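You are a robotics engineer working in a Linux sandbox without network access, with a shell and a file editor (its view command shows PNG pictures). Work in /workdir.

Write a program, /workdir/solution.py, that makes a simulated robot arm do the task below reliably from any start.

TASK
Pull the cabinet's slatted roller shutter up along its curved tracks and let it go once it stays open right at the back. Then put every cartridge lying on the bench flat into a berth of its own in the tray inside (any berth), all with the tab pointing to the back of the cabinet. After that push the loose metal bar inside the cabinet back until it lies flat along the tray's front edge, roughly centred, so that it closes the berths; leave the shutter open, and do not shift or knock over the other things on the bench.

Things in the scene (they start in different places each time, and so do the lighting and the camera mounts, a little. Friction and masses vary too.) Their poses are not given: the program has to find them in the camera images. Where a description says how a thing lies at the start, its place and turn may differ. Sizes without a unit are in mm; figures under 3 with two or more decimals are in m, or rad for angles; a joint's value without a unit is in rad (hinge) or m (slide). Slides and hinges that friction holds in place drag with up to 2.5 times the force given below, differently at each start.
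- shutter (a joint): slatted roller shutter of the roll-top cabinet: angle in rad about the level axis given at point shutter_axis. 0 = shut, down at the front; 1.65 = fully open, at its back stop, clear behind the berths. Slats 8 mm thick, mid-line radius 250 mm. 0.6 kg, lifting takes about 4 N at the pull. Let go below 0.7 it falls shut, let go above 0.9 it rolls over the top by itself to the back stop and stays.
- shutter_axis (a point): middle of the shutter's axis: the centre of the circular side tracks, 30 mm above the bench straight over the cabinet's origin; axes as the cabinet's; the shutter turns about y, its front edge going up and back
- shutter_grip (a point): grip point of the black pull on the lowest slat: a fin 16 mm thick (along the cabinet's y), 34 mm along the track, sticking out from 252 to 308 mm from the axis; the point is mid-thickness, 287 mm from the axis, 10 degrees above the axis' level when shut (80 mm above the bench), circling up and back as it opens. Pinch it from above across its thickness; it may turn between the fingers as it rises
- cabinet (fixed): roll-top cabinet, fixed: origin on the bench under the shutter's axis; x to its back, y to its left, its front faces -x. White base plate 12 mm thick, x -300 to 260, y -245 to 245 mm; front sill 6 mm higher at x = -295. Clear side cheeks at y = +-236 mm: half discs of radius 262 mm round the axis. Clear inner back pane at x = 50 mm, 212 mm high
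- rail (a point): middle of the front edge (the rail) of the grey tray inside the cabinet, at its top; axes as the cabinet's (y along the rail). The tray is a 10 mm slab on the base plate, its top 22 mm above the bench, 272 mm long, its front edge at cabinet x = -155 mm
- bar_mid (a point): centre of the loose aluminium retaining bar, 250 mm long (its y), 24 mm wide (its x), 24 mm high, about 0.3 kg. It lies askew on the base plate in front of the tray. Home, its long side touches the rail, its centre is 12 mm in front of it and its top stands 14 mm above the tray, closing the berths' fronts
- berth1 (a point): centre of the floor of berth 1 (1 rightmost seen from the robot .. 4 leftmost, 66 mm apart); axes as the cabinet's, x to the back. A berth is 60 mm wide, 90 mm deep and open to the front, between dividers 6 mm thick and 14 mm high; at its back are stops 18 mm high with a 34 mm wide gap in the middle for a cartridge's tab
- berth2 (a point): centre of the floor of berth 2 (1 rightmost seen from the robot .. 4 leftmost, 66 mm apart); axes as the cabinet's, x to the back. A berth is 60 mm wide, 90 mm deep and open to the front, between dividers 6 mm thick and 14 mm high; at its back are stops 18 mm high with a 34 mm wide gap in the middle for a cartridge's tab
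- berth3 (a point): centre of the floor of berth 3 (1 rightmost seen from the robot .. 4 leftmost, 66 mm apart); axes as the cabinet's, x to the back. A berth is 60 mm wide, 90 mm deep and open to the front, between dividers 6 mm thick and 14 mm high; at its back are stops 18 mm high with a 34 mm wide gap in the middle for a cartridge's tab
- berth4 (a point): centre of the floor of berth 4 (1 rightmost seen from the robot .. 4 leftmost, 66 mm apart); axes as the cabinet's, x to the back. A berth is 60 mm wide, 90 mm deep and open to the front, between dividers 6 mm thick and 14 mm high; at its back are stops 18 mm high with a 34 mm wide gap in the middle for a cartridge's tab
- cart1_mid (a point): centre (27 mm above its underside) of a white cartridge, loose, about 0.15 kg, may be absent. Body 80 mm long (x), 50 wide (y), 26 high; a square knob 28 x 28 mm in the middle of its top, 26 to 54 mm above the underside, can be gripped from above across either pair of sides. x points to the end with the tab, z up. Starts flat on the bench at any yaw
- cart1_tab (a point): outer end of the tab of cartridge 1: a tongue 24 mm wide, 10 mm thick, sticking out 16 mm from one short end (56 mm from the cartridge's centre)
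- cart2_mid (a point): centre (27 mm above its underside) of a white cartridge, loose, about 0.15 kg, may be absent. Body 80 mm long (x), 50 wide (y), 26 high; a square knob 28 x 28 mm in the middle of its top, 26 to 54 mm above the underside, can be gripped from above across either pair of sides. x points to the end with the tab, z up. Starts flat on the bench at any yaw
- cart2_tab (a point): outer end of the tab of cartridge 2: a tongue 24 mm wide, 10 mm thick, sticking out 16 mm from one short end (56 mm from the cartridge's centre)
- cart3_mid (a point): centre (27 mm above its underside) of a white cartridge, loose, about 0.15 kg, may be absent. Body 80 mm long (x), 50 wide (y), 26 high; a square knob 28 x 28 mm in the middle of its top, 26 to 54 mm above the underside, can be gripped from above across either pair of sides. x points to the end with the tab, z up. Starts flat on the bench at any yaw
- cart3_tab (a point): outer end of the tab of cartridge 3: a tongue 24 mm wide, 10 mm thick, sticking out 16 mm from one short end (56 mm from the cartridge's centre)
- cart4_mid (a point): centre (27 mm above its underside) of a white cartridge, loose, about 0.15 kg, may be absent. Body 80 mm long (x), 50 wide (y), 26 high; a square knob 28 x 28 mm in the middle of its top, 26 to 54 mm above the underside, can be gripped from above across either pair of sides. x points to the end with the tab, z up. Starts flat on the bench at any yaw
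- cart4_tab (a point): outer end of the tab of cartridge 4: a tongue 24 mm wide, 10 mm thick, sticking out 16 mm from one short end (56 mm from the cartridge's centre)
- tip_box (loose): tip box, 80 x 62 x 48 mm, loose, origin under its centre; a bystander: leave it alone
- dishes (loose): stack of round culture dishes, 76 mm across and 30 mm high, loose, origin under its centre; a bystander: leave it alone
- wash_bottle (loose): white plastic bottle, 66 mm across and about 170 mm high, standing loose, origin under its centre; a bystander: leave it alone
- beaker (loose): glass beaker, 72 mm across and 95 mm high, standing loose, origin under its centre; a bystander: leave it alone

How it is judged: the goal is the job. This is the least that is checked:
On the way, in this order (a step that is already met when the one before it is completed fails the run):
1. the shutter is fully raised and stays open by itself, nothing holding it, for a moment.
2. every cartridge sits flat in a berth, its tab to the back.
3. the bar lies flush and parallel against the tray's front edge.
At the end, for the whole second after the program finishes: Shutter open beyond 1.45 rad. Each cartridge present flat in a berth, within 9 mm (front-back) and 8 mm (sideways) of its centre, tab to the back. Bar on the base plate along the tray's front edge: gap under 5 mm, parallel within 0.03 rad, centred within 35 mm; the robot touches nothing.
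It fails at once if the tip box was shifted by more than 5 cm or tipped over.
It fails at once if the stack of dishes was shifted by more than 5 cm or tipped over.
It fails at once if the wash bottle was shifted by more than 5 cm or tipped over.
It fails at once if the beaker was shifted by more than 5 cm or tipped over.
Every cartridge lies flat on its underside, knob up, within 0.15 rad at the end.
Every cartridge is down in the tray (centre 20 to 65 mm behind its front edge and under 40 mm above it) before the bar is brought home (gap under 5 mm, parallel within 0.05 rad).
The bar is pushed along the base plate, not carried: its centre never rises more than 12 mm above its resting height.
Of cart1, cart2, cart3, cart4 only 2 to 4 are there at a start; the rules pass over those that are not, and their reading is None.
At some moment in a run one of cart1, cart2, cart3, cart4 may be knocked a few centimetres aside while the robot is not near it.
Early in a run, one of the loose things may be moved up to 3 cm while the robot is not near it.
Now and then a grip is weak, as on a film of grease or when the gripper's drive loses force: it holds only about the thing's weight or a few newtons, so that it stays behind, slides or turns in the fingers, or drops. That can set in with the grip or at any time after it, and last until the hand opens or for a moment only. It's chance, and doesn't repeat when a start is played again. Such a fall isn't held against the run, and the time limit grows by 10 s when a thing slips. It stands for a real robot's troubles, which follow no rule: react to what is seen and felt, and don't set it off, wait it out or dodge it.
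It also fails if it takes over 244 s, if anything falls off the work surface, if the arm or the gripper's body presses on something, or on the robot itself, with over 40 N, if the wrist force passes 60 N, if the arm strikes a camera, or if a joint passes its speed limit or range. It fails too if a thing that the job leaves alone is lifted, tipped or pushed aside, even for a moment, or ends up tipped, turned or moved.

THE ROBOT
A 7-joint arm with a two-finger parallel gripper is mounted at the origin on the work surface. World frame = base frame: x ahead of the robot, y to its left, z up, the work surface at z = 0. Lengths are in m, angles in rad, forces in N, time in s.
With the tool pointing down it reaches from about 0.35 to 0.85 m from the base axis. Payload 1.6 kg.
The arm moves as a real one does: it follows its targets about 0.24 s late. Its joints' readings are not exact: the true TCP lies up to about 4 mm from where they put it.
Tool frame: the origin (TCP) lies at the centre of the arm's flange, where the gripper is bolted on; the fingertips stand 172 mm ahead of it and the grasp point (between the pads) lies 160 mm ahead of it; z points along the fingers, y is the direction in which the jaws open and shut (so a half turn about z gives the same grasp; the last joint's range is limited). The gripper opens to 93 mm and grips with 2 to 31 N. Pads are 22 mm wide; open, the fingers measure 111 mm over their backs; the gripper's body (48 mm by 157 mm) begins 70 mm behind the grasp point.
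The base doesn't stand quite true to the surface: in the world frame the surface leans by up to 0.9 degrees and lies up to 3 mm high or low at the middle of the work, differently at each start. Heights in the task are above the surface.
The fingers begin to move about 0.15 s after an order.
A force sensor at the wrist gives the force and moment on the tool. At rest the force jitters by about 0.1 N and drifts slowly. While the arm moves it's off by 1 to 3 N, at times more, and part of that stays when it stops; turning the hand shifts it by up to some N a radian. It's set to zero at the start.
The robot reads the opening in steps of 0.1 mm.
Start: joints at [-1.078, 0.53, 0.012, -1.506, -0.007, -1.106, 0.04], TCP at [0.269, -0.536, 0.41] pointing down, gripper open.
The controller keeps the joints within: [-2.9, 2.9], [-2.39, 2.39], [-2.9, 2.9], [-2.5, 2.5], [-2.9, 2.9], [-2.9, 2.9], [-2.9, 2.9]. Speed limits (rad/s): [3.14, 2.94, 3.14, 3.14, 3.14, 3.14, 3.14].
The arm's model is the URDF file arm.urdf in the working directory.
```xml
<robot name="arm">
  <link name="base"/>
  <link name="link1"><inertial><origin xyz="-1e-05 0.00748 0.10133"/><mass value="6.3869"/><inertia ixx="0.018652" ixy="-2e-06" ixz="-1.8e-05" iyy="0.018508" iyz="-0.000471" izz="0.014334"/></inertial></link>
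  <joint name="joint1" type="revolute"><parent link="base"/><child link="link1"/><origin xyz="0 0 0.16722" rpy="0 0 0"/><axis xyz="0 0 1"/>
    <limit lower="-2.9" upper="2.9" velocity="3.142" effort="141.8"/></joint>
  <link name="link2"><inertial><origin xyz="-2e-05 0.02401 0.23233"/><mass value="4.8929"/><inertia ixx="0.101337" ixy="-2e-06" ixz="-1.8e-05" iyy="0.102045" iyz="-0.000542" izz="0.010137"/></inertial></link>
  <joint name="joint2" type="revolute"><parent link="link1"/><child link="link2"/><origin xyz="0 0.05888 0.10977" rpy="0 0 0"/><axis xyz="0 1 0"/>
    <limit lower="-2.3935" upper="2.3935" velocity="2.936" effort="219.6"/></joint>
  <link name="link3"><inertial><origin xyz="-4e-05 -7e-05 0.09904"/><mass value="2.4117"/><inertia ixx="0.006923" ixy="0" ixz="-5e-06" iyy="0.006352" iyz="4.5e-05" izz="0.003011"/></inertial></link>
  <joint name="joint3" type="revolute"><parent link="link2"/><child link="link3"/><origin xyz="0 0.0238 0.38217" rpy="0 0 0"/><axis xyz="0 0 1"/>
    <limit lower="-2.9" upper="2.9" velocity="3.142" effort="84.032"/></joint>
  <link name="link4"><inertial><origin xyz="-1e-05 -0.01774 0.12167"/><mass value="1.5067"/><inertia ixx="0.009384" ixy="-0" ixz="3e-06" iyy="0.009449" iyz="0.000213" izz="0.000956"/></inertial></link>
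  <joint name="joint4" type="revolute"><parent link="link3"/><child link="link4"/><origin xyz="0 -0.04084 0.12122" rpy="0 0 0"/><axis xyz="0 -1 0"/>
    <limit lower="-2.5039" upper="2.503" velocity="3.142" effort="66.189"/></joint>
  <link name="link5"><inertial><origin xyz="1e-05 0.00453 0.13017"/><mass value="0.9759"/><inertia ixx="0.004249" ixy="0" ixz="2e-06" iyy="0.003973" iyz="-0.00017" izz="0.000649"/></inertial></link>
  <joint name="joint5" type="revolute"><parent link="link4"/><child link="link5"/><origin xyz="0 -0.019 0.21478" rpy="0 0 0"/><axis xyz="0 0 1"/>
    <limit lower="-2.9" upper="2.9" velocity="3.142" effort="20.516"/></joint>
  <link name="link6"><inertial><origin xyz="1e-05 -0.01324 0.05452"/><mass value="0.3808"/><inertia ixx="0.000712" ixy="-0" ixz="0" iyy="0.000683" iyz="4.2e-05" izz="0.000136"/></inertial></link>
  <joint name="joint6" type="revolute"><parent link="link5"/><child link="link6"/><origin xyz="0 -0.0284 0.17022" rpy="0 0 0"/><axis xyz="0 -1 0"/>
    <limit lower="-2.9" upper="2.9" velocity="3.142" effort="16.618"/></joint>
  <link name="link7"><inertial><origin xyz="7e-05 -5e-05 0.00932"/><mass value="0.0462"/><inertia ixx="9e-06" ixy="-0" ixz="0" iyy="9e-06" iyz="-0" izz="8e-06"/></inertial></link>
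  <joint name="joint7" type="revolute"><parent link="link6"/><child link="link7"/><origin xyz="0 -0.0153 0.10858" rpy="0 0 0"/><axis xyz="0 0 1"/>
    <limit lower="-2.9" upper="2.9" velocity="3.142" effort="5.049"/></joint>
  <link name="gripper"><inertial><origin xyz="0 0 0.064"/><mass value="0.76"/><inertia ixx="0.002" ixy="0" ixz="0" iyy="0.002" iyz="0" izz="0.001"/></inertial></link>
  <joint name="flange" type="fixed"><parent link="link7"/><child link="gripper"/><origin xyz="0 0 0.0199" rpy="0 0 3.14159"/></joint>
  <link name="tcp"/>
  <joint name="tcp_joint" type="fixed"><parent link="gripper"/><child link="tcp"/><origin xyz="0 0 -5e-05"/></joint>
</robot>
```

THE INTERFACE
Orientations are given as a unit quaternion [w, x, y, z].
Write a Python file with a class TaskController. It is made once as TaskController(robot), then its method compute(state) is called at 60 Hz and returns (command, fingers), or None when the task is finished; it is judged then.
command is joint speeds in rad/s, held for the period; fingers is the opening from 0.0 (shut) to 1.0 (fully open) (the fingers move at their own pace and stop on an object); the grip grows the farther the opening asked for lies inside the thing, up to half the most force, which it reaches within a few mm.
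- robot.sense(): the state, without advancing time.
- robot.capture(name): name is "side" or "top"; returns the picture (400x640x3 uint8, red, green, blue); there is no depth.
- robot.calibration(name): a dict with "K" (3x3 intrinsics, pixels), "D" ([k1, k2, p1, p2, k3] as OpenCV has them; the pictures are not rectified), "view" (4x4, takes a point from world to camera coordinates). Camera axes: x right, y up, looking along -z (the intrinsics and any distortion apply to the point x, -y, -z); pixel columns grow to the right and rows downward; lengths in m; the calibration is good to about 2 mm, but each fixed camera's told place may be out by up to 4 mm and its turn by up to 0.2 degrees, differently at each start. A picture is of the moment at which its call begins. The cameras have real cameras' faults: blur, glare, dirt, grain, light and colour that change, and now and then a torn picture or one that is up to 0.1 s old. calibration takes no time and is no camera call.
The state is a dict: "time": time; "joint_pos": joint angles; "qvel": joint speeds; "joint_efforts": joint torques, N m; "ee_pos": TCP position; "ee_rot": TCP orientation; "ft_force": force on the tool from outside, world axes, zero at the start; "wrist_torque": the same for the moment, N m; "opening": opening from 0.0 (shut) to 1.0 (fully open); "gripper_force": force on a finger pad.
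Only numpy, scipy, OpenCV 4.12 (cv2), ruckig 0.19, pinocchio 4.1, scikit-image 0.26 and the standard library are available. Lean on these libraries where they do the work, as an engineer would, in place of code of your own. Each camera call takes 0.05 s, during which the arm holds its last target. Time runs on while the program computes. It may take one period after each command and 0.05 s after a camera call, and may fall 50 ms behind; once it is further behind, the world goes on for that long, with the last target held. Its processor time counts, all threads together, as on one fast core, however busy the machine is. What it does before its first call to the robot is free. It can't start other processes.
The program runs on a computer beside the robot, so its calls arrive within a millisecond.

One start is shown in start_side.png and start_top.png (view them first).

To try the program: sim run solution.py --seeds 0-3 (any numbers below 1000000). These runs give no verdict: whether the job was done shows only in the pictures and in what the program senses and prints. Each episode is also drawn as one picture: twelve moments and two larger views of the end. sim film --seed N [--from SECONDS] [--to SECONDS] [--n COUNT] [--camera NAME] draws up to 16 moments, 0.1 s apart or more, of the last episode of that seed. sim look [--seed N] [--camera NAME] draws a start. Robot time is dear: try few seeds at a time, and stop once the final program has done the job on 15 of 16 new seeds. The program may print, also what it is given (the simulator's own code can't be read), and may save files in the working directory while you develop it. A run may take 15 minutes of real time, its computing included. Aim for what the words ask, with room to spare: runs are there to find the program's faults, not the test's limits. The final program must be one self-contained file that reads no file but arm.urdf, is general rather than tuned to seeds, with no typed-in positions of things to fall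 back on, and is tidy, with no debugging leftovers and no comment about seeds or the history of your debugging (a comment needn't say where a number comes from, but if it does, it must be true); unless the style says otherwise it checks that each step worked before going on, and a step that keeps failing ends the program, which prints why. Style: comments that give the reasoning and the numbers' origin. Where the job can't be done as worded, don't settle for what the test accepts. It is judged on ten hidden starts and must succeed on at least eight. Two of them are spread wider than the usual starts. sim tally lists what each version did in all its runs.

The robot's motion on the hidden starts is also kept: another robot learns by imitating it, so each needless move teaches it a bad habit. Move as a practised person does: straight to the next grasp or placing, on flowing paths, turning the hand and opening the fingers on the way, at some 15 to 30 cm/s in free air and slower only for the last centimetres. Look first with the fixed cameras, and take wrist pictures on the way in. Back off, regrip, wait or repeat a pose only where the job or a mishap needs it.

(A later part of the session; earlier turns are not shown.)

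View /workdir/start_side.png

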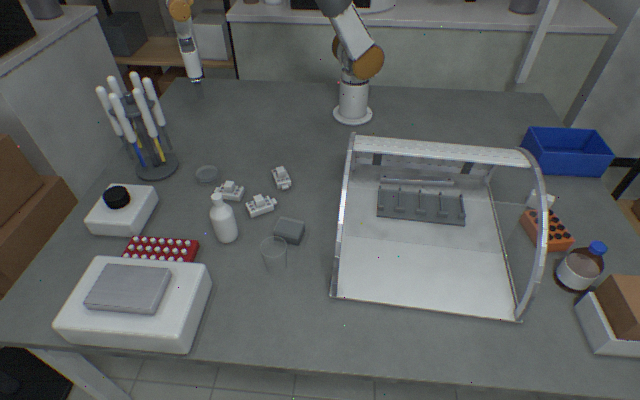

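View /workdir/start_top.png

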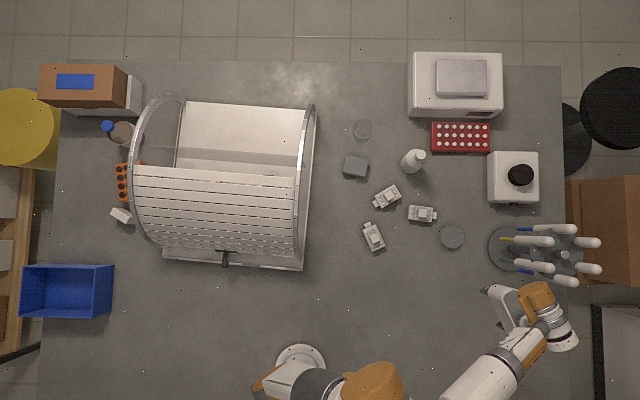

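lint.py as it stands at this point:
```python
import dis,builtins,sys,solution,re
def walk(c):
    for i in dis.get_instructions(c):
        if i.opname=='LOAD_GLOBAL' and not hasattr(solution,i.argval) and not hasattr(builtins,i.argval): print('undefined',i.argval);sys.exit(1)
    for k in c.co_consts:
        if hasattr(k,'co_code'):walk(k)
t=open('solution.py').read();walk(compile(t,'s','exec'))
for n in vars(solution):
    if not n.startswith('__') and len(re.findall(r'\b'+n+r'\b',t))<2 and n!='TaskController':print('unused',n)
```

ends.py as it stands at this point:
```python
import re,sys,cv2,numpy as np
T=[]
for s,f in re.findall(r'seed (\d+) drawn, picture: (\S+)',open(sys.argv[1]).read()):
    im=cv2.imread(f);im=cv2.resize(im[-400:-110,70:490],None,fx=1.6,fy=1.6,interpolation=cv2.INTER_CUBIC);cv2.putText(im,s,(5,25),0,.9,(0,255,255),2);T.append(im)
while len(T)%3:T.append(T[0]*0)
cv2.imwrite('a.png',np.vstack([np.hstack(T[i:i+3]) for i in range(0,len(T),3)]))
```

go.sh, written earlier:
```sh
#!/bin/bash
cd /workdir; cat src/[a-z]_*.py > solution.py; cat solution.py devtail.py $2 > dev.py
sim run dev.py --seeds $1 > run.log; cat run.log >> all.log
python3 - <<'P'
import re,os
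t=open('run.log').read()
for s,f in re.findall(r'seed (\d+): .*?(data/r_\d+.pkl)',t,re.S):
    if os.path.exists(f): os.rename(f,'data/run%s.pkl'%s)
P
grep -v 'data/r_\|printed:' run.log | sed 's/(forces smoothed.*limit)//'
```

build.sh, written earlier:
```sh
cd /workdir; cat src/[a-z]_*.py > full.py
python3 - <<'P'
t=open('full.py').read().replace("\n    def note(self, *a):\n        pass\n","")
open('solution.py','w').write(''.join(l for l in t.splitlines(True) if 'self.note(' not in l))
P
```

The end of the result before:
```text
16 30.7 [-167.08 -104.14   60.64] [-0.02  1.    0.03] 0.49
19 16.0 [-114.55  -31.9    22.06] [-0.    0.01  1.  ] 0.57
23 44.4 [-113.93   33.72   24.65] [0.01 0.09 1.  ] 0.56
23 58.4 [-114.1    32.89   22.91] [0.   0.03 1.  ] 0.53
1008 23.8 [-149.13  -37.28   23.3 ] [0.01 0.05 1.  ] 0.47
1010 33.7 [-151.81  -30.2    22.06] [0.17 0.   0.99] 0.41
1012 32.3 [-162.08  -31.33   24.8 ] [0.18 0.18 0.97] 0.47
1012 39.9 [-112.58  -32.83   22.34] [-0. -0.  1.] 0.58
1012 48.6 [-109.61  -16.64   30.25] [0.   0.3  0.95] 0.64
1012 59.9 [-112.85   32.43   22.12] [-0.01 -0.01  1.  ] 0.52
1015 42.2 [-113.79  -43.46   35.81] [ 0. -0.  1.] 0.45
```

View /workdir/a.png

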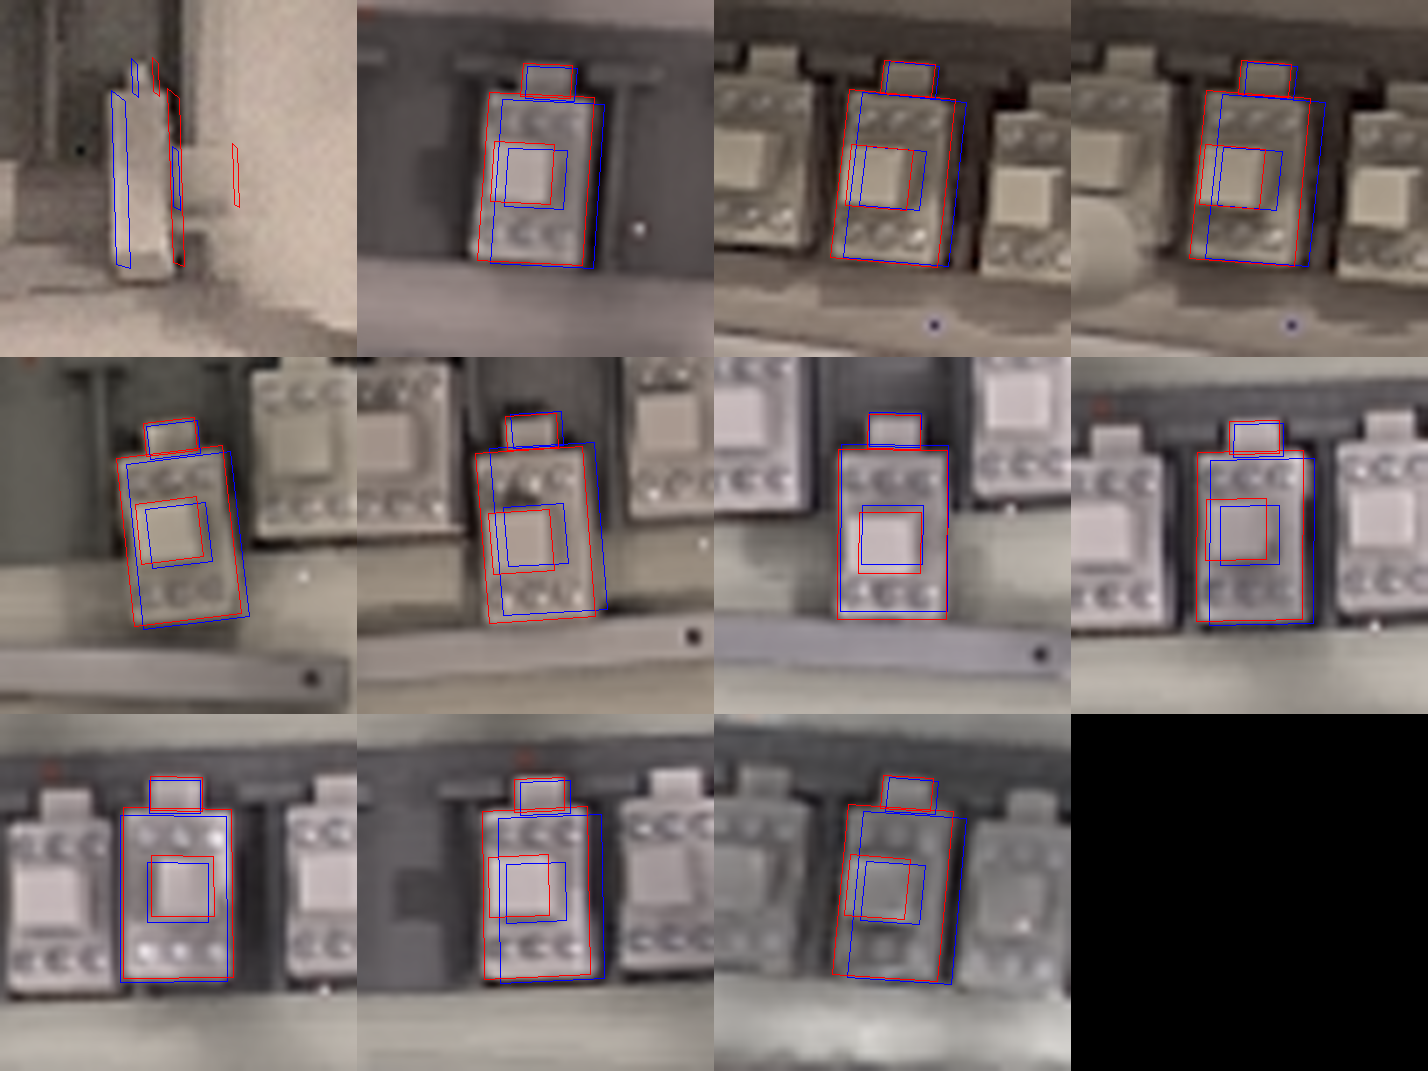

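```bash
cd /workdir && ./go.sh 1008,1009,1011,1012,1015 | grep -v 'loose\|drawn' | cut -c1-150
```

```text
seed 1008: ran (35.09 s, 1.18 s of it while the program computed)
  peaks : {'wrist_N': 21.28, 'joint_speed': 0.45}
    0.0 survey [0.67 0.22 0.  ] 0.08 2 [-2.29 -1.71]
    6.8 plan [ 0.45 -0.39  0.04  0.69  0.  ] [0.57 0.18 0.07 0.08 0.  ] 1 1.26
    14.8 put [ 0.16 -0.29  3.42] [-0.89 -0.31  1.78]
    14.8 plan [ 0.49 -0.16  0.05  0.21  0.  ] [0.57 0.11 0.07 3.22 0.  ] 0 4.14
    18.0 berth 1 0 0 0 0
    18.0 berth 1 0 0 0 0
    The cartridge in berth 2 is not seated.
    22.2 put [ 0.38 -0.15  0.94] [-0.14 -0.37  2.04]
    23.9 pattern 0.10
    23.9 bar [-208.    12.5  -96. ] 0.80
    23.9 settle [528.37 172.69  28.68] [0.06 0.13 0.99] 0.51 [(array([0.01, 0.08, 1.  ]), 0.5), (array([0.01, 0.  , 1.  ]), 0.47), (array([0.01, 0.  ,
    23.9 plan [0.53 0.17 0.07 3.29 0.  ] [0.57 0.18 0.07 3.22 0.  ] 1 2.63
    28.2 put [-0.02 -0.1   3.07] [-1.03 -0.08  5.75]
    29.9 berth 0 -3.51 -1.27 0.01 0.59
    29.9 berth 1 -0.67 -1.47 -0.01 0.48
    29.9 bar [-209.5   12.5  -80. ] 0.79
    31.1 berth 0 -3.50 -1.32 0.00 0.58
    31.1 berth 1 -0.74 -1.41 -0.01 0.49
    32.7 push True -1.57 [-6.31 -0.48  5.91]
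    33.6 berth 0 -3.12 -1.29 0.00 0.55
    33.6 berth 1 -0.70 -1.62 -0.00 0.46
    33.6 bar after [-167.5    5.     0. ] 0.94 True
    Done: 2 cartridges are berthed, the bar is home and the shutter is open.
seed 1009: ran (31.86 s, 0.54 s of it while the program computed)
  peaks : {'wrist_N': 24.77, 'joint_speed': 0.48}
    0.0 survey [0.69 0.1  0.  ] -0.04 2 [-5.45 -4.11]
    6.5 plan [ 0.37 -0.36  0.04 -0.55  0.  ] [0.58 0.07 0.07 3.1  0.  ] 1 5.13
    The fingers did not close squarely on the cartridge.
    12.2 settle [ 416.38 -397.05   -0.91] [ 0. -0.  1.] 0.58 [(array([ 0., -0.,  1.]), 0.58), (array([ 0., -0.,  1.]), 0.59), (array([ 0., -0.,  1.]),
    12.2 plan [ 0.42 -0.4   0.04 -0.55  0.  ] [0.58 0.07 0.07 3.1  0.  ] 1 4.95
    18.8 put [ 0.24 -0.49  4.08] [-1.73 -1.04  5.87]
    18.8 plan [ 0.55 -0.32  0.04  1.29  0.  ] [ 0.57  0.    0.07 -0.04  0.  ] 0 3.15
    22.3 berth 1 -0.62 0.41 0.00 0.46
    26.1 put [ 0.52 -0.41  1.73] [-0.76 -0.11  2.85]
    26.1 bar [-209.5    6.5    8. ] 0.88
    28.0 berth 0 -3.79 0.69 0.02 0.61
    28.0 berth 1 -1.11 0.07 0.01 0.51
    29.5 push True 0.36 [-6.17  2.11  5.24]
    30.4 berth 0 -3.50 0.32 0.01 0.56
    30.4 berth 1 -0.35 -0.01 0.01 0.45
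    30.4 bar after [-167.5    2.     8. ] 0.93 True
    Done: 2 cartridges are berthed, the bar is home and the shutter is open.
seed 1011: ran (35.73 s, 0.72 s of it while the program computed)
  peaks : {'wrist_N': 29.54, 'joint_speed': 0.68}
    0.0 survey [0.69 0.17 0.  ] -0.07 2 [-1.67 -1.5 ]
    6.8 plan [ 0.45 -0.22  0.04  1.86  0.  ] [ 0.58  0.14  0.07 -0.07  0.  ] 1 3.88
    The cartridge has moved.
    11.2 settle [ 428.46 -150.18   -0.15] [0. 0. 1.] 0.57 [(array([0., 0., 1.]), 0.58), (array([0., 0., 1.]), 0.57), (array([0., 0., 1.]), 0.57), (arr
    11.2 plan [ 0.43 -0.15  0.04  1.86  0.  ] [ 0.58  0.14  0.07 -0.07  0.  ] 1 2.39
    17.0 put [ 0.7  -0.25  7.5 ] [-3.62 -0.08 12.2 ]
    17.0 plan [ 0.62 -0.27  0.04 -1.41  0.  ] [ 0.57  0.07  0.07 -0.07  0.  ] 0 2.70
    20.8 berth 1 -1.14 -1.61 -0.01 0.64
    A cartridge slipped from the fingers.
    21.5 drop [ -39.09 -442.67   69.07]
    23.3 settle [ 619.91 -268.13   -0.89] [-0. -0.  1.] 0.65 [(array([-0., -0.,  1.]), 0.65), (array([-0., -0.,  1.]), 0.64), (array([-0., -0.,  1.]),
    23.3 plan [ 0.62 -0.27  0.04 -1.43  0.  ] [ 0.57  0.07  0.07 -0.07  0.  ] 0 1.43
    29.9 put [0.55 0.11 0.19] [-2.13  0.01  6.62]
    29.9 bar [-215.5   -1.   112. ] 0.59
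    31.8 berth 0 -0.51 -1.65 0.02 0.58
    31.8 berth 1 -0.96 -1.35 -0.00 0.59
    33.4 push True -0.78 [-6.51  1.2   5.86]
    34.3 berth 0 -0.56 -1.70 0.02 0.56
    34.3 berth 1 -0.92 -1.28 -0.01 0.57
    34.3 bar after [-167.5   -4.     0. ] 0.89 True
    Done: 2 cartridges are berthed, the bar is home and the shutter is open.
seed 1012: ran (52.02 s, 3.03 s of it while the program computed)
  peaks : {'wrist_N': 16.2, 'joint_speed': 0.61}
    0.0 survey [0.68 0.23 0.  ] 0.06 3 [-2.43 -1.37 -1.77]
    6.9 plan [ 0.36 -0.43  0.05  0.9   0.  ] [0.57 0.25 0.07 0.06 0.  ] 2 1.70
    15.6 put [ 0.76 -0.03 -0.16] [-0.05  0.48  1.88]
    15.6 plan [ 0.56 -0.28  0.05  1.89  0.  ] [0.58 0.19 0.07 0.06 0.  ] 1 3.77
    19.4 berth 2 -3.47 -0.76 -0.01 0.58
    23.4 put [ 0.71  0.24 -0.51] [-1.22  1.17  4.51]
    23.4 plan [ 0.55 -0.13  0.05 -0.74  0.  ] [0.58 0.12 0.07 0.06 0.  ] 0 1.73
    26.7 berth 1 0 0 0 0
    26.7 berth 2 -2.70 -0.57 0.00 0.60
    26.7 berth 1 0 0 0 0
    26.7 berth 2 -2.72 -0.59 0.01 0.59
    The cartridge in berth 2 is not seated.
    A cartridge slipped from the fingers.
    27.7 drop [-152.86 -350.2    69.45]
    33.9 pattern 0.16
    33.9 bar [-214.     6.5  -80. ] 0.70
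    33.9 settle [523.3  186.52  28.05] [0.12 0.16 0.98] 0.37 [(array([0.19, 0.31, 0.93]), 0.35), (array([0.19, 0.01, 0.98]), 0.4), (array([0.39, 0.23,
    33.9 plan [0.52 0.18 0.07 0.02 0.16] [0.58 0.19 0.07 0.06 0.  ] 1 0.95
    39.3 put [0.74 0.26 3.69] [1.   0.65 2.39]
    39.3 plan [ 0.55 -0.13  0.05 -0.76  0.  ] [0.58 0.12 0.07 0.06 0.  ] 0 1.76
    42.6 berth 1 -3.52 -0.02 -0.03 0.58
    42.6 berth 2 -2.24 -0.05 0.01 0.53
    46.1 put [0.73 0.18 0.15] [-0.08  0.66  4.33]
    46.2 bar [-215.5    8.  -112. ] 0.64
    48.0 berth 0 -0.00 -0.74 0.01 0.54
    48.0 berth 1 -3.59 0.02 -0.03 0.55
    48.0 berth 2 -3.13 -0.45 0.00 0.52
    49.6 push True 0.15 [-6.21  0.64  3.53]
    50.5 berth 0 0.03 -0.78 0.01 0.54
    50.5 berth 1 -3.74 -0.04 -0.03 0.52
    50.5 berth 2 -3.15 -0.63 0.01 0.51
    50.5 bar after [-169.   -1.    0.] 0.83 True
    Done: 3 cartridges are berthed, the bar is home and the shutter is open.
seed 1015: ran (45.17 s, 0.5 s of it while the program computed)
  peaks : {'wrist_N': 21.74, 'joint_speed': 0.62}
    0.0 survey [0.66 0.22 0.  ] -0.07 4 [-1.61 -1.85 -1.39 -1.29]
    7.0 plan [ 0.51 -0.19  0.04 -0.2   0.  ] [0.55 0.32 0.07 3.08 0.  ] 3 4.52
    14.9 put [ 0.27 -0.06  0.36] [-2.04 -0.65  3.42]
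    14.9 plan [ 0.53 -0.09  0.04  1.58  0.  ] [0.55 0.26 0.07 1.51 0.  ] 2 6.14
    18.7 berth 3 -4.99 -0.79 0.00 0.36
    22.6 put [ 0.27 -0.15 -0.19] [-3.11  0.01  7.96]
    22.6 plan [ 0.53 -0.33  0.04 -0.47  0.  ] [ 0.55  0.19  0.07 -0.07  0.  ] 1 2.56
    26.7 berth 2 -3.02 -1.28 -0.02 0.45
    26.7 berth 3 -4.84 -1.10 0.00 0.40
    30.9 put [ 0.28 -0.01 -1.4 ] [-1.66  0.04  4.84]
    30.9 plan [ 0.66 -0.17  0.04  2.52  0.  ] [ 0.54  0.13  0.07 -0.07  0.  ] 0 5.34
    34.8 berth 1 -0.39 -0.43 0.00 0.55
    34.8 berth 2 -2.87 -1.48 -0.02 0.46
    34.8 berth 3 -4.66 -0.91 0.00 0.40
    39.2 put [ 0.13 -0.07 -1.38] [-2.33  0.02  4.87]
    39.2 bar [-214.  -13.   40.] 0.61
    41.0 berth 0 -5.45 -1.18 -0.00 0.50
    41.0 berth 1 -1.92 -6.71 0.01 0.48
    41.0 berth 2 -3.49 -2.58 -0.01 0.33
    41.0 berth 3 -5.00 -1.08 0.00 0.41
    42.8 push True -1.95 [-7.19  1.88  5.03]
    43.7 berth 0 -5.11 -1.12 -0.00 0.47
    43.7 berth 1 -2.48 -6.81 0.01 0.44
    43.7 berth 2 -2.99 -2.25 -0.01 0.36
    43.7 berth 3 -4.61 -1.09 -0.01 0.42
    43.7 bar after [-167.5   -4.    -8. ] 0.76 True
    Done: 4 cartridges are berthed, the bar is home and the shutter is open.
5 run
```

```bash
cd /workdir && bash build.sh; python3 lint.py; grep -n 'note\|seed' solution.py; awk 'length>120' solution.py; md5sum solution.py; sim run solution.py --seeds 2000-2007 > f3.log; grep -v 'drawn\|printed' f3.log | sed 's/(forces smoothed.*limit)//'; python3 ends.py f3.log
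```

View /workdir/a.png

```text
c11d82ba652a793644cb25a30dd43424  solution.py
seed 2000: ran (46.11 s, 0.49 s of it while the program computed)
  peaks : {'wrist_N': 18.06, 'joint_speed': 0.48}
    Done: 4 cartridges are berthed, the bar is home and the shutter is open.
seed 2001: ran (46.05 s, 0.52 s of it while the program computed)
  peaks : {'wrist_N': 16.94, 'joint_speed': 0.54}
    A cartridge slipped from the fingers.
    Done: 4 cartridges are berthed, the bar is home and the shutter is open.
seed 2002: ran (42.58 s, 0.48 s of it while the program computed)
  peaks : {'wrist_N': 18.32, 'joint_speed': 0.42}
    Done: 4 cartridges are berthed, the bar is home and the shutter is open.
seed 2003: ran (36.82 s, 0.33 s of it while the program computed)
  peaks : {'wrist_N': 17.93, 'joint_speed': 0.65}
    Done: 3 cartridges are berthed, the bar is home and the shutter is open.
seed 2004: ran (42.11 s, 0.68 s of it while the program computed)
  peaks : {'wrist_N': 23.01, 'joint_speed': 0.76}
    A cartridge slipped from the fingers.
    Done: 3 cartridges are berthed, the bar is home and the shutter is open.
seed 2005: ran (56.49 s, 2.23 s of it while the program computed)
  peaks : {'wrist_N': 43.17, 'joint_speed': 0.7}
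    The cartridge has moved.
    The cartridge in berth 3 is not seated.
    The hand met something on its way.
    The hand met something on its way.
    The cartridge in berth 3 is not seated.
    Done: 3 cartridges are berthed, the bar is home and the shutter is open.
seed 2006: ran (46.88 s, 0.46 s of it while the program computed)
  peaks : {'wrist_N': 20.45, 'joint_speed': 0.48}
    Done: 4 cartridges are berthed, the bar is home and the shutter is open.
seed 2007: ran (40.38 s, 0.37 s of it while the program computed)
  peaks : {'wrist_N': 23.85, 'joint_speed': 0.47}
    Stopped: the bar would not go home.
8 run
```

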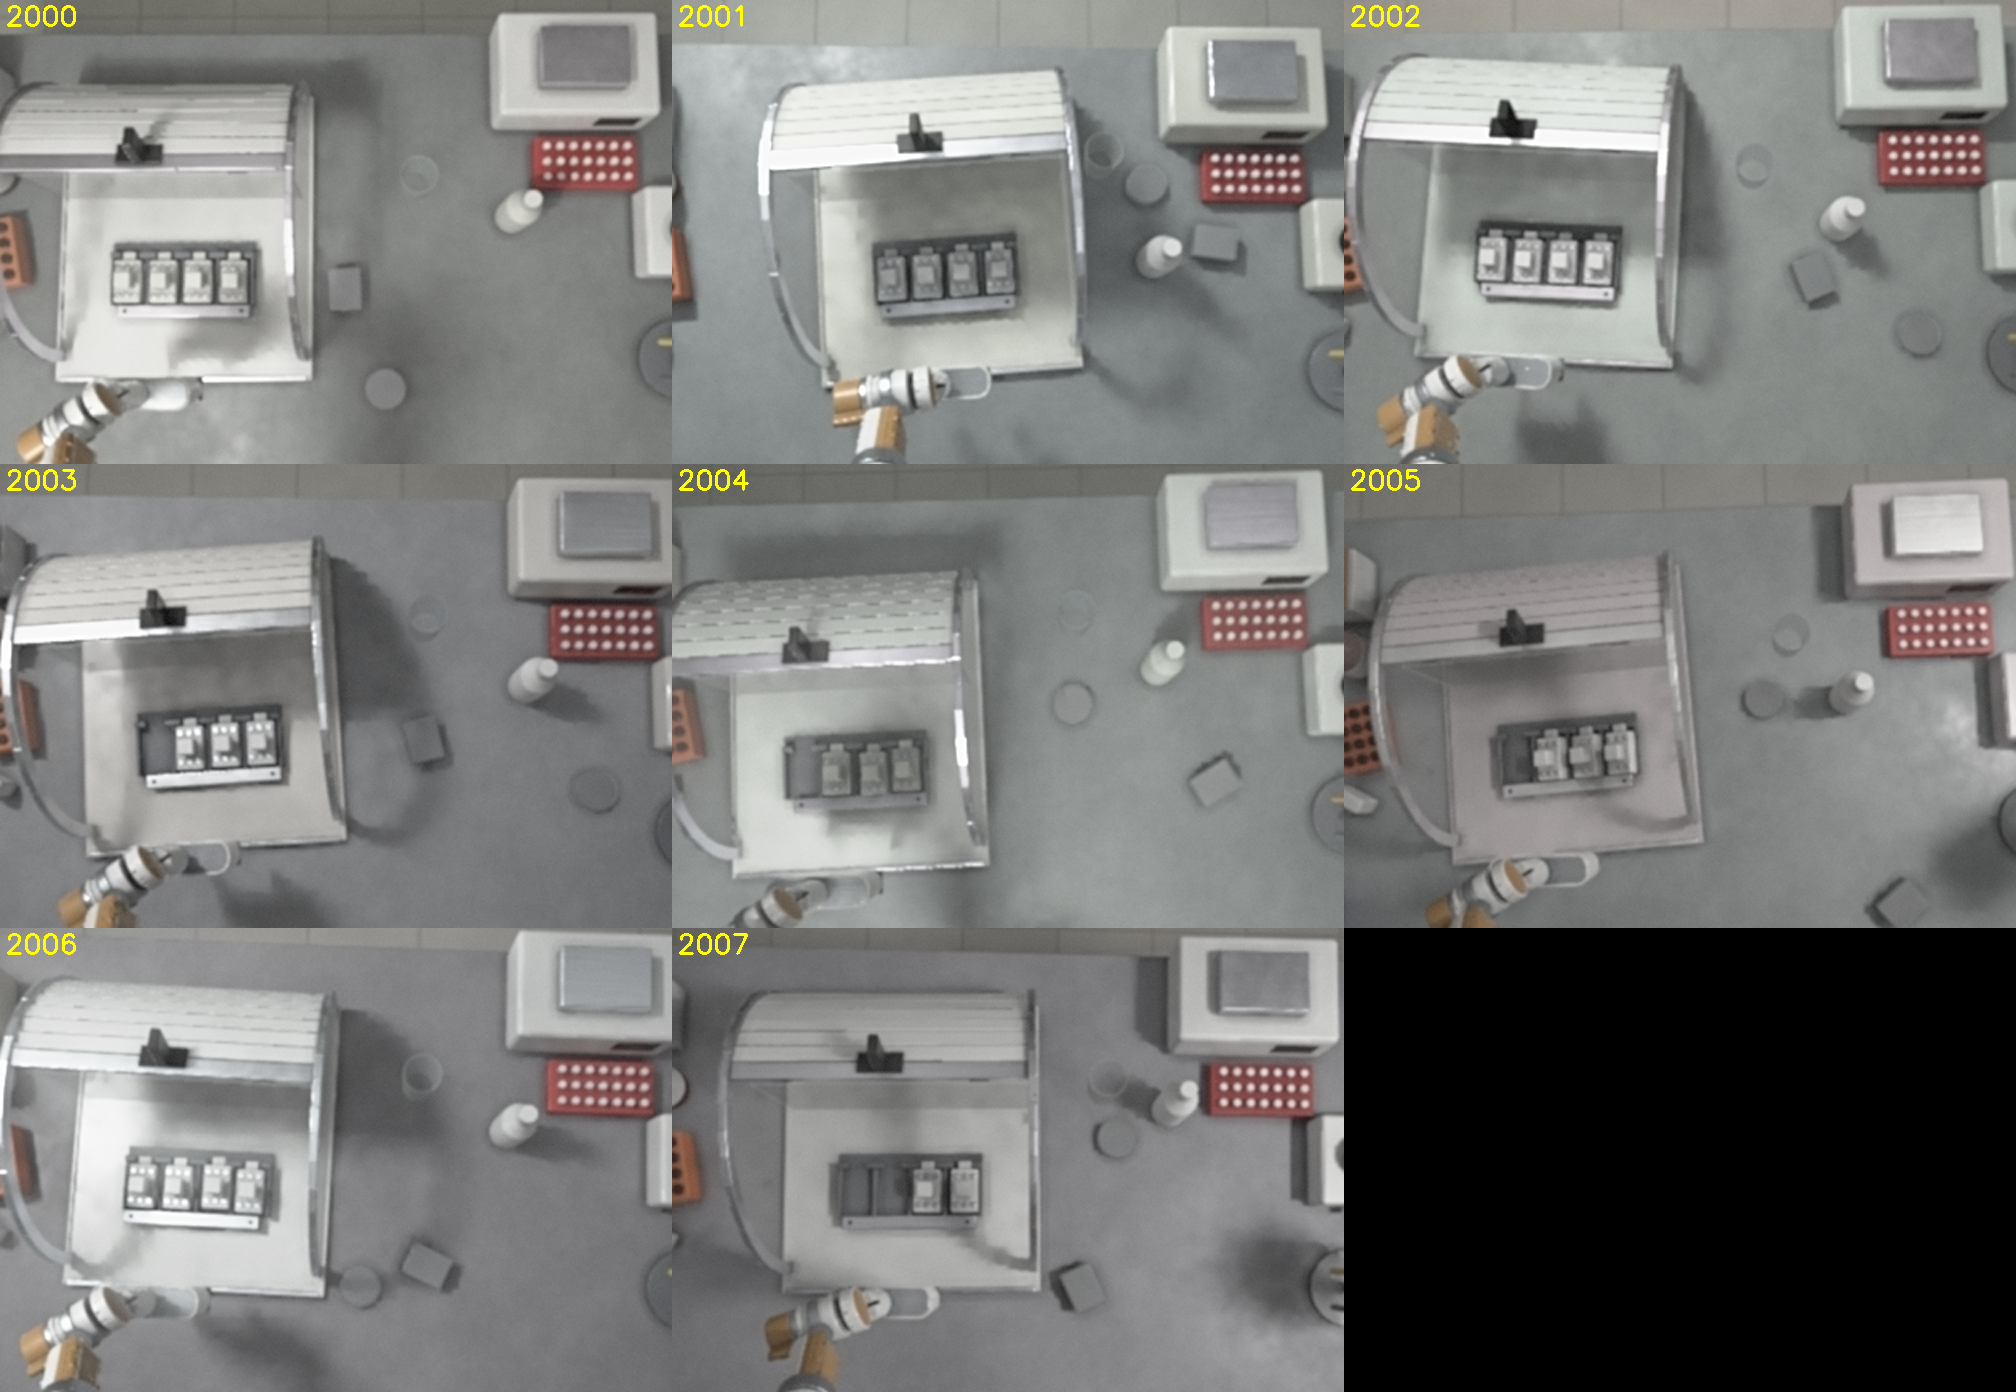

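```bash
cd /workdir && sim film --seed 2005 --from 9 --to 50 --n 16 --camera top; ./go.sh 2005,2007 | grep -v 'drawn' | cut -c1-220; grep -n 'def find_bar' -B3 -A32 solution.py
```

```text
picture: /workdir/pics/part_5_2005.png
seed 2005: ran (79.06 s, 5.83 s of it while the program computed)
  peaks : {'wrist_N': 44.91, 'joint_speed': 0.64}
    0.0 survey [ 0.67  0.21 -0.  ] 0.02 3 [0.22 0.21 0.23]
    6.9 loose [array([ 413.98, -299.55,   -2.7 ,    0.26]), array([ 475.88, -190.04,   -2.09,    0.33]), array([ 576.98, -266.03,   -2.2 ,    0.89])] bottle [ 672.01 -341.99   -2.32] off [ -0.   -12.04  -0.  ]
    6.9 plan [ 0.41 -0.31  0.04  0.26  0.  ] [0.56 0.23 0.07 0.02 0.  ] 2 0.53
    14.2 put [ 0.03 -0.86 17.54] [-2.07  0.52  8.28]
    14.2 loose [array([ 475.93, -190.02,   -2.09,    0.33]), array([ 576.95, -266.2 ,   -2.2 ,    0.89])] bottle [ 672.01 -341.99   -2.32] off [ -0.   -12.04  -0.  ]
    14.2 plan [ 0.48 -0.2   0.04  0.33  0.  ] [0.56 0.16 0.07 0.02 0.  ] 1 0.66
    17.7 berth 2 -0.47 -5.68 0.02 0.49
    20.8 put [-0.24 -0.62 18.36] [-0.84  0.71  3.89]
    20.8 loose [array([ 576.92, -266.4 ,   -2.2 ,    0.89])] bottle [ 675.01 -341.99   -2.32] off [ -0.   -12.04  -0.  ]
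    20.8 plan [ 0.58 -0.28  0.04 -0.68  0.  ] [ 0.57  0.09  0.07 -1.55  0.  ] 0 6.11
    The cartridge has moved.
    25.2 loose [array([ 527.36, -253.34,   -2.26,    0.89])] bottle [ 675.01 -344.99   -2.33] off [ -0.   -12.04  -0.  ]
    25.2 settle [ 527.36 -253.34   -2.24] [0. 0. 1.] 0.66 [(array([0., 0., 1.]), 0.67), (array([0., 0., 1.]), 0.67), (array([0., 0., 1.]), 0.62), (array([0., 0., 1.]), 0.66), (array([0., 0., 1.]), 0.65)]
    25.2 plan [ 0.53 -0.27  0.04  0.89  0.  ] [0.57 0.09 0.07 0.02 0.  ] 0 2.81
    31.5 put [ 1.26  0.04 17.06] [0.17 1.33 4.35]
    31.6 loose [] bottle [ 672.01 -341.99   -2.32] off [ -0.   -12.04  -0.  ]
    31.6 bar [-209.5   -2.5   88. ] 0.64
    33.4 berth 0 6.20 -7.08 0.02 0.58
    33.4 berth 1 3.11 -5.37 -0.01 0.47
    33.4 berth 2 -0.45 -5.36 0.02 0.36
    34.5 berth 0 6.23 -7.08 0.02 0.57
    34.5 berth 1 2.92 -5.26 0.00 0.48
    34.5 berth 2 -0.47 -5.44 0.01 0.36
    34.5 berth 0 6.21 -7.07 0.02 0.57
    34.5 berth 1 2.98 -5.36 0.01 0.48
    34.5 berth 2 -0.11 -4.95 0.03 0.36
    The cartridge in berth 3 is not seated.
    34.5 loose [] bottle [ 675.01 -344.99   -2.33] off [ -0.   -12.04  -0.  ]
    34.5 pattern 0.11
    34.5 bar [-209.5   -2.5   88. ] 0.62
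    34.5 settle [564.14 227.64  30.32] [ 0.04 -0.27  0.96] 0.38 [(array([-0.01, -0.28,  0.96]), 0.39), (array([-0.01, -0.28,  0.96]), 0.39), (array([-0.  , -0.27,  0.96]), 0.39), (array([-0.  , -0.31,  0.95]), 0.38), (ar
    34.5 plan [0.56 0.23 0.07 0.03 0.  ] [0.56 0.23 0.07 0.02 0.  ] 2 4.16
    The fingers did not close squarely on the cartridge.
    39.5 loose [] bottle [ 675.01 -341.99   -2.32] off [ -0.   -12.04  -0.  ]
    39.5 pattern 0.14
    39.5 bar [-209.5   -2.5   88. ] 0.60
    39.5 settle [564.14 234.32  27.72] [0.03 0.2  0.98] 0.42 [(array([-0.  ,  0.25,  0.97]), 0.42), (array([-0.01,  0.05,  1.  ]), 0.36), (array([-0.01,  0.03,  1.  ]), 0.37), (array([-0.  ,  0.36,  0.93]), 0.4), (array(
    39.5 plan [0.56 0.21 0.07 0.03 0.  ] [0.56 0.23 0.07 0.02 0.  ] 2 3.96
    The hand met something on its way.
    43.4 loose [] bottle [ 675.01 -341.99   -2.32] off [ -0.   -12.04  -0.  ]
    43.4 pattern 0.14
    43.4 bar [-209.5   -2.5   88. ] 0.58
    43.4 settle [563.85 220.89  77.49] [-0.03 -0.13 -0.99] 0.48 [(array([ 0.,  0., -1.]), 0.46), (array([ 0.,  0., -1.]), 0.4), (array([ 0.,  0., -1.]), 0.38), (array([-0.01, -0.05, -1.  ]), 0.48), (array([-0.01, -0.05, 
    43.4 plan [ 0.58  0.21  0.07  0.04 -0.25] [ 0.41 -0.3   0.05  1.87  1.1 ] None 23.11
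    The hand met something on its way.
    47.3 loose [] bottle [ 675.01 -341.99   -2.32] off [ -0.   -12.04  -0.  ]
    47.3 pattern 0.17
    47.3 bar [-209.5   -2.5   88. ] 0.59
    47.3 settle [563.8  220.51  76.89] [-0.03 -0.06 -1.  ] 0.49 [(array([-0.  , -0.03, -1.  ]), 0.48), (array([ 0.01, -0.  , -1.  ]), 0.47), (array([ 0.01, -0.  , -1.  ]), 0.46), (array([-0.  , -0.11, -0.99]), 0.47), (ar
    47.3 plan [ 0.58  0.21  0.07  0.04 -0.25] [ 0.41 -0.3   0.05  1.87  1.1 ] None 37.46
    The hand met something on its way.
    51.1 loose [] bottle [ 672.01 -341.99   -2.32] off [ -0.   -12.04  -0.  ]
    51.1 pattern 0.17
    51.1 bar [-209.5   -2.5   88. ] 0.58
    51.1 settle [566.88 234.32  34.02] [0.03 0.28 0.96] 0.42 [(array([0.  , 0.33, 0.94]), 0.41), (array([0.  , 0.17, 0.99]), 0.4), (array([0.  , 0.17, 0.99]), 0.41), (array([0.  , 0.48, 0.88]), 0.37), (array([0.01, 0.47,
    51.1 plan [0.57 0.21 0.07 1.59 0.34] [0.56 0.23 0.07 1.59 0.  ] 2 5.84
    56.1 put [ 0.91 -0.28 19.07] [ 0.1  -1.81  3.66]
    56.1 loose [] bottle [ 675.01 -344.99   -2.33] off [ -0.   -12.04  -0.  ]
    57.5 berth 0 6.32 -6.94 0.02 0.57
    57.5 berth 1 4.35 -4.77 -0.00 0.43
    57.5 berth 2 -0.41 0.16 0.03 0.60
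    57.5 berth 0 6.32 -6.93 0.02 0.57
    57.5 berth 1 4.35 -4.59 -0.00 0.43
    57.5 berth 2 -0.40 0.15 0.04 0.60
    The cartridge in berth 3 is not seated.
    57.5 loose [] bottle [ 675.01 -341.99   -2.32] off [ -0.   -12.04  -0.  ]
    57.5 pattern 0.07
    57.5 bar [-209.5   -2.5   88. ] 0.61
    57.5 settle [561.01 228.16  78.05] [ 0.07 -0.13 -0.99] 0.62 [(array([-0., -0., -1.]), 0.66), (array([-0., -0., -1.]), 0.66), (array([-0., -0., -1.]), 0.66), (array([-0., -0., -1.]), 0.66), (array([-0., -0., -1.]), 0.
    57.5 plan [ 0.57  0.22  0.06  0.07 -0.25] [ 0.41 -0.3   0.05  1.87  1.1 ] None 53.21
    The hand met something on its way.
    62.1 loose [] bottle [ 675.01 -341.99   -2.32] off [ -0.   -12.04  -0.  ]
    62.1 pattern 0.08
    62.1 bar [-209.5   -2.5   88. ] 0.59
    62.1 settle [560.99 228.13  77.81] [ 0.05 -0.13 -0.99] 0.65 [(array([ 0.01, -0.  , -1.  ]), 0.68), (array([ 0.01, -0.  , -1.  ]), 0.68), (array([ 0.01, -0.  , -1.  ]), 0.67), (array([ 0.01, -0.  , -1.  ]), 0.68), (ar
    62.1 plan [ 0.57  0.22  0.06  0.07 -0.25] [ 0.41 -0.3   0.05  1.87  1.1 ] None 66.21
    The hand met something on its way.
    65.9 loose [] bottle [ 675.01 -341.99   -2.32] off [ -0.   -12.04  -0.  ]
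    65.9 pattern 0.08
    65.9 bar [-209.5   -2.5   88. ] 0.59
    65.9 settle [564.02 241.19  31.75] [0.06 0.27 0.96] 0.67 [(array([-0.,  0.,  1.]), 0.63), (array([-0.,  0.,  1.]), 0.61), (array([-0.,  0.,  1.]), 0.61), (array([-0.,  0.,  1.]), 0.61), (array([-0.,  0.,  1.]), 0.61)
    65.9 plan [0.56 0.23 0.07 1.63 0.  ] [0.56 0.23 0.07 1.59 0.  ] 2 5.82
    70.3 put [ 0.84 -0.02 13.25] [ 1.2  -2.32  3.18]
    70.4 loose [] bottle [ 672.01 -341.99   -2.32] off [ -0.   -12.04  -0.  ]
    71.8 berth 0 6.31 -7.04 0.02 0.55
    71.8 berth 1 4.97 -4.31 -0.01 0.45
    71.8 berth 2 -3.37 0.08 0.03 0.60
    71.8 berth 0 6.25 -6.99 0.02 0.56
    71.8 berth 1 4.98 -4.32 -0.01 0.45
    71.8 berth 2 -3.34 0.05 0.03 0.60
    The cartridge in berth 3 is not seated.
    71.8 loose [] bottle [ 675.01 -341.99   -2.32] off [ -0.   -12.04  -0.  ]
    71.8 pattern 0.06
    71.8 bar [-209.5   -2.5   88. ] 0.61
    71.8 settle [560.63 240.09  31.56] [0.03 0.22 0.97] 0.67 [(array([ 0.  , -0.01,  1.  ]), 0.59), (array([ 0.  , -0.01,  1.  ]), 0.59), (array([ 0.  , -0.01,  1.  ]), 0.59), (array([ 0.  , -0.01,  1.  ]), 0.59), (array
    71.8 plan [0.56 0.23 0.07 1.63 0.  ] [0.56 0.23 0.07 1.59 0.  ] 2 4.70
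    75.9 put [ 0.98 -0.13 13.12] [ 0.8  -2.48  5.49]
    76.0 loose [] bottle [ 675.01 -341.99   -2.32] off [ -0.   -12.04  -0.  ]
    77.3 berth 0 6.31 -6.96 0.02 0.55
    77.3 berth 1 4.95 -4.35 -0.01 0.45
    77.3 berth 2 -1.78 -0.45 0.03 0.59
    77.3 berth 0 6.05 -7.00 0.02 0.57
    77.3 berth 1 4.97 -4.28 -0.01 0.46
    77.3 berth 2 -1.80 -0.51 0.03 0.59
    The cartridge in berth 3 is not seated.
    Stopped: the cartridges would not stay seated.
seed 2007: ran (44.92 s, 0.67 s of it while the program computed)
  peaks : {'wrist_N': 23.04, 'joint_speed': 0.47}
    0.0 survey [0.7  0.14 0.  ] 0.03 2 [-2.48 -2.06]
    6.6 loose [array([ 462.24, -279.71,   -0.72,   -1.35]), array([ 580.63, -271.97,   -1.11,   -3.04])] bottle [ 760.01 -355.     -1.95] off [-0.   -2.78 -0.  ]
    6.6 plan [ 0.46 -0.28  0.04 -1.35  0.  ] [0.59 0.11 0.07 0.03 0.  ] 1 2.79
    A cartridge slipped from the fingers.
    10.9 drop [-248.03 -420.2    65.05]
    12.5 loose [array([ 461.45, -279.64,   -0.7 ,   -1.35]), array([ 580.5 , -272.  ,   -1.11,   -3.04])] bottle [ 760.01 -355.     -1.95] off [-0.   -2.78 -0.  ]
    12.5 settle [ 461.45 -279.61   -0.51] [-0. -0.  1.] 0.67 [(array([-0., -0.,  1.]), 0.68), (array([-0., -0.,  1.]), 0.66), (array([-0., -0.,  1.]), 0.7), (array([-0., -0.,  1.]), 0.68), (array([-0., -0.,  1.]), 0.67)]
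    12.5 plan [ 0.46 -0.28  0.04 -1.36  0.  ] [0.59 0.11 0.07 0.03 0.  ] 1 1.66
    18.3 put [ 0.15 -0.24  3.1 ] [-1.25 -0.21  3.44]
    18.3 loose [array([ 580.46, -271.97,   -1.11,   -3.05])] bottle [ 760.01 -355.     -1.95] off [-0.   -2.78 -0.  ]
    18.3 plan [ 0.58 -0.27  0.04 -3.05  0.  ] [0.59 0.04 0.07 0.03 0.  ] 0 6.19
    22.2 berth 1 -0.32 -2.18 0.00 0.56
    26.2 put [ 0.23 -0.19  1.58] [-1.   -0.29  2.4 ]
    26.3 loose [] bottle [ 760.01 -355.     -1.95] off [-0.   -2.78 -0.  ]
    26.3 bar [-215.5    3.5  -72. ] 0.70
    28.1 berth 0 0.19 -1.78 -0.00 0.60
    28.1 berth 1 -0.15 -2.51 -0.00 0.57
    29.7 push True -0.11 [-6.17  2.04  5.6 ]
    30.6 berth 0 0.33 -1.86 0.00 0.60
    30.6 berth 1 0.36 -2.35 0.00 0.53
    30.6 bar after [-170.5    0.5    0. ] 0.80 True
    32.9 push True -0.17 [-8.07  1.62  8.79]
    33.8 berth 0 0.27 -5.89 -0.00 0.56
    33.8 berth 1 -0.64 -2.10 -0.00 0.47
    33.8 bar after [-170.5    0.5    0. ] 0.79 True
    36.0 push True -0.23 [-10.08   0.79   9.65]
    36.9 berth 0 0.32 -5.82 -0.00 0.56
    36.9 berth 1 -0.05 -1.96 0.01 0.53
    36.9 bar after [-170.5    0.5    0. ] 0.80 True
    39.3 push True -0.30 [-12.02   0.79  11.94]
    40.2 berth 0 0.31 -5.92 -0.00 0.57
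    40.2 berth 1 -0.64 -2.10 -0.00 0.47
    40.2 bar after [-170.5    0.5    0. ] 0.80 True
    42.6 push True -0.33 [-14.12   1.19  13.75]
    43.5 berth 0 0.39 -5.62 -0.00 0.54
    43.5 berth 1 -0.61 -2.02 -0.00 0.49
    43.5 bar after [-170.5    0.5    0. ] 0.80 True
    Stopped: the bar would not go home.
2 run
540-    return angle if angle > 0.3 else 0.0        # so low it cannot stay up
541-
542-
543:def find_bar(views, cabinet):
544-    """The bar's (x, y, yaw) in the cabinet and how well it shows (0 to 1), from weighted views. The metal
545-    may be lighter or darker than the plate, so edges of either sign count, and so do its dark screws."""
546-    step, pad = 0.0015, (50, 90)
547-    xs, ys = np.arange(-0.355, -0.085, step), np.arange(-0.235, 0.235, step)
548-    cues = []
549-    for weight, (image, camera) in views:
550-        plan = plan_view(image, camera, cabinet, xs, ys, PLATE_TOP + BAR_HEIGHT)
551-        along, across = (g * g for g in slopes(plan, 1.2, 0.025))
552-        smooth = cv2.GaussianBlur(plan, (0, 0), 1.2)
553-        around = np.min([np.roll(smooth, d, (0, 1)) for d in np.rint(5 * CIRCLE[:, :2]).astype(int)], 0)
554-        eye = cabinet.local(camera.frame.p)
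555-        foot = BAR_HALF_WIDTH + max(BAR_HEIGHT * (eye[0] - BAR_HOME) / eye[2], 0)   # of the wall seen from behind
556-        cues += [(0.5 * weight, along, list(product((-BAR_HALF_WIDTH, BAR_HALF_WIDTH), np.linspace(-0.11, 0.11, 8)))),
557-                 (0.1 * weight, along, list(product([foot], np.linspace(-0.1, 0.1, 4)))),
558-                 (0.25 * weight, across, list(product((-0.006, 0, 0.006), (-BAR_HALF_LENGTH, BAR_HALF_LENGTH)))),
559-                 (0.25 * weight, np.tanh(np.maximum(around - smooth, 0) / 0.15), [(0, -BAR_SCREWS), (0, BAR_SCREWS)])]
560-    xs, ys = xs[pad[0]:-pad[0]], ys[pad[1]:-pad[1]]
561-    best = (0,)
562-    for yaw in np.arange(-0.36, 0.361, 0.008):
563-        R, score = turn(yaw * Z)[:2, :2], 0
564-        for weight, values, points in cues:
565-            cells = np.rint(points @ R.T / step).astype(int) + pad
566-            score = score + weight / len(points) * sum(values[i:i + len(xs), j:j + len(ys)] for i, j in cells)
567-        score[xs + BAR_HALF_LENGTH * abs(yaw) > BAR_HOME + 0.004] = 0      # it cannot overlap the tray
568-        i, j = np.unravel_index(score.argmax(), score.shape)
569-        best = max(best, (score[i, j], xs[i], ys[j], yaw))
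570-    return np.array(best[1:]), best[0] / sum(weight for weight, _, _ in cues)
571-
572-
573-def ground_height(points, bench, bar, berths):
574-    """Height of what is known to stand under points given in the cabinet's frame."""
575-    x, y = points[..., 0], points[..., 1]
```

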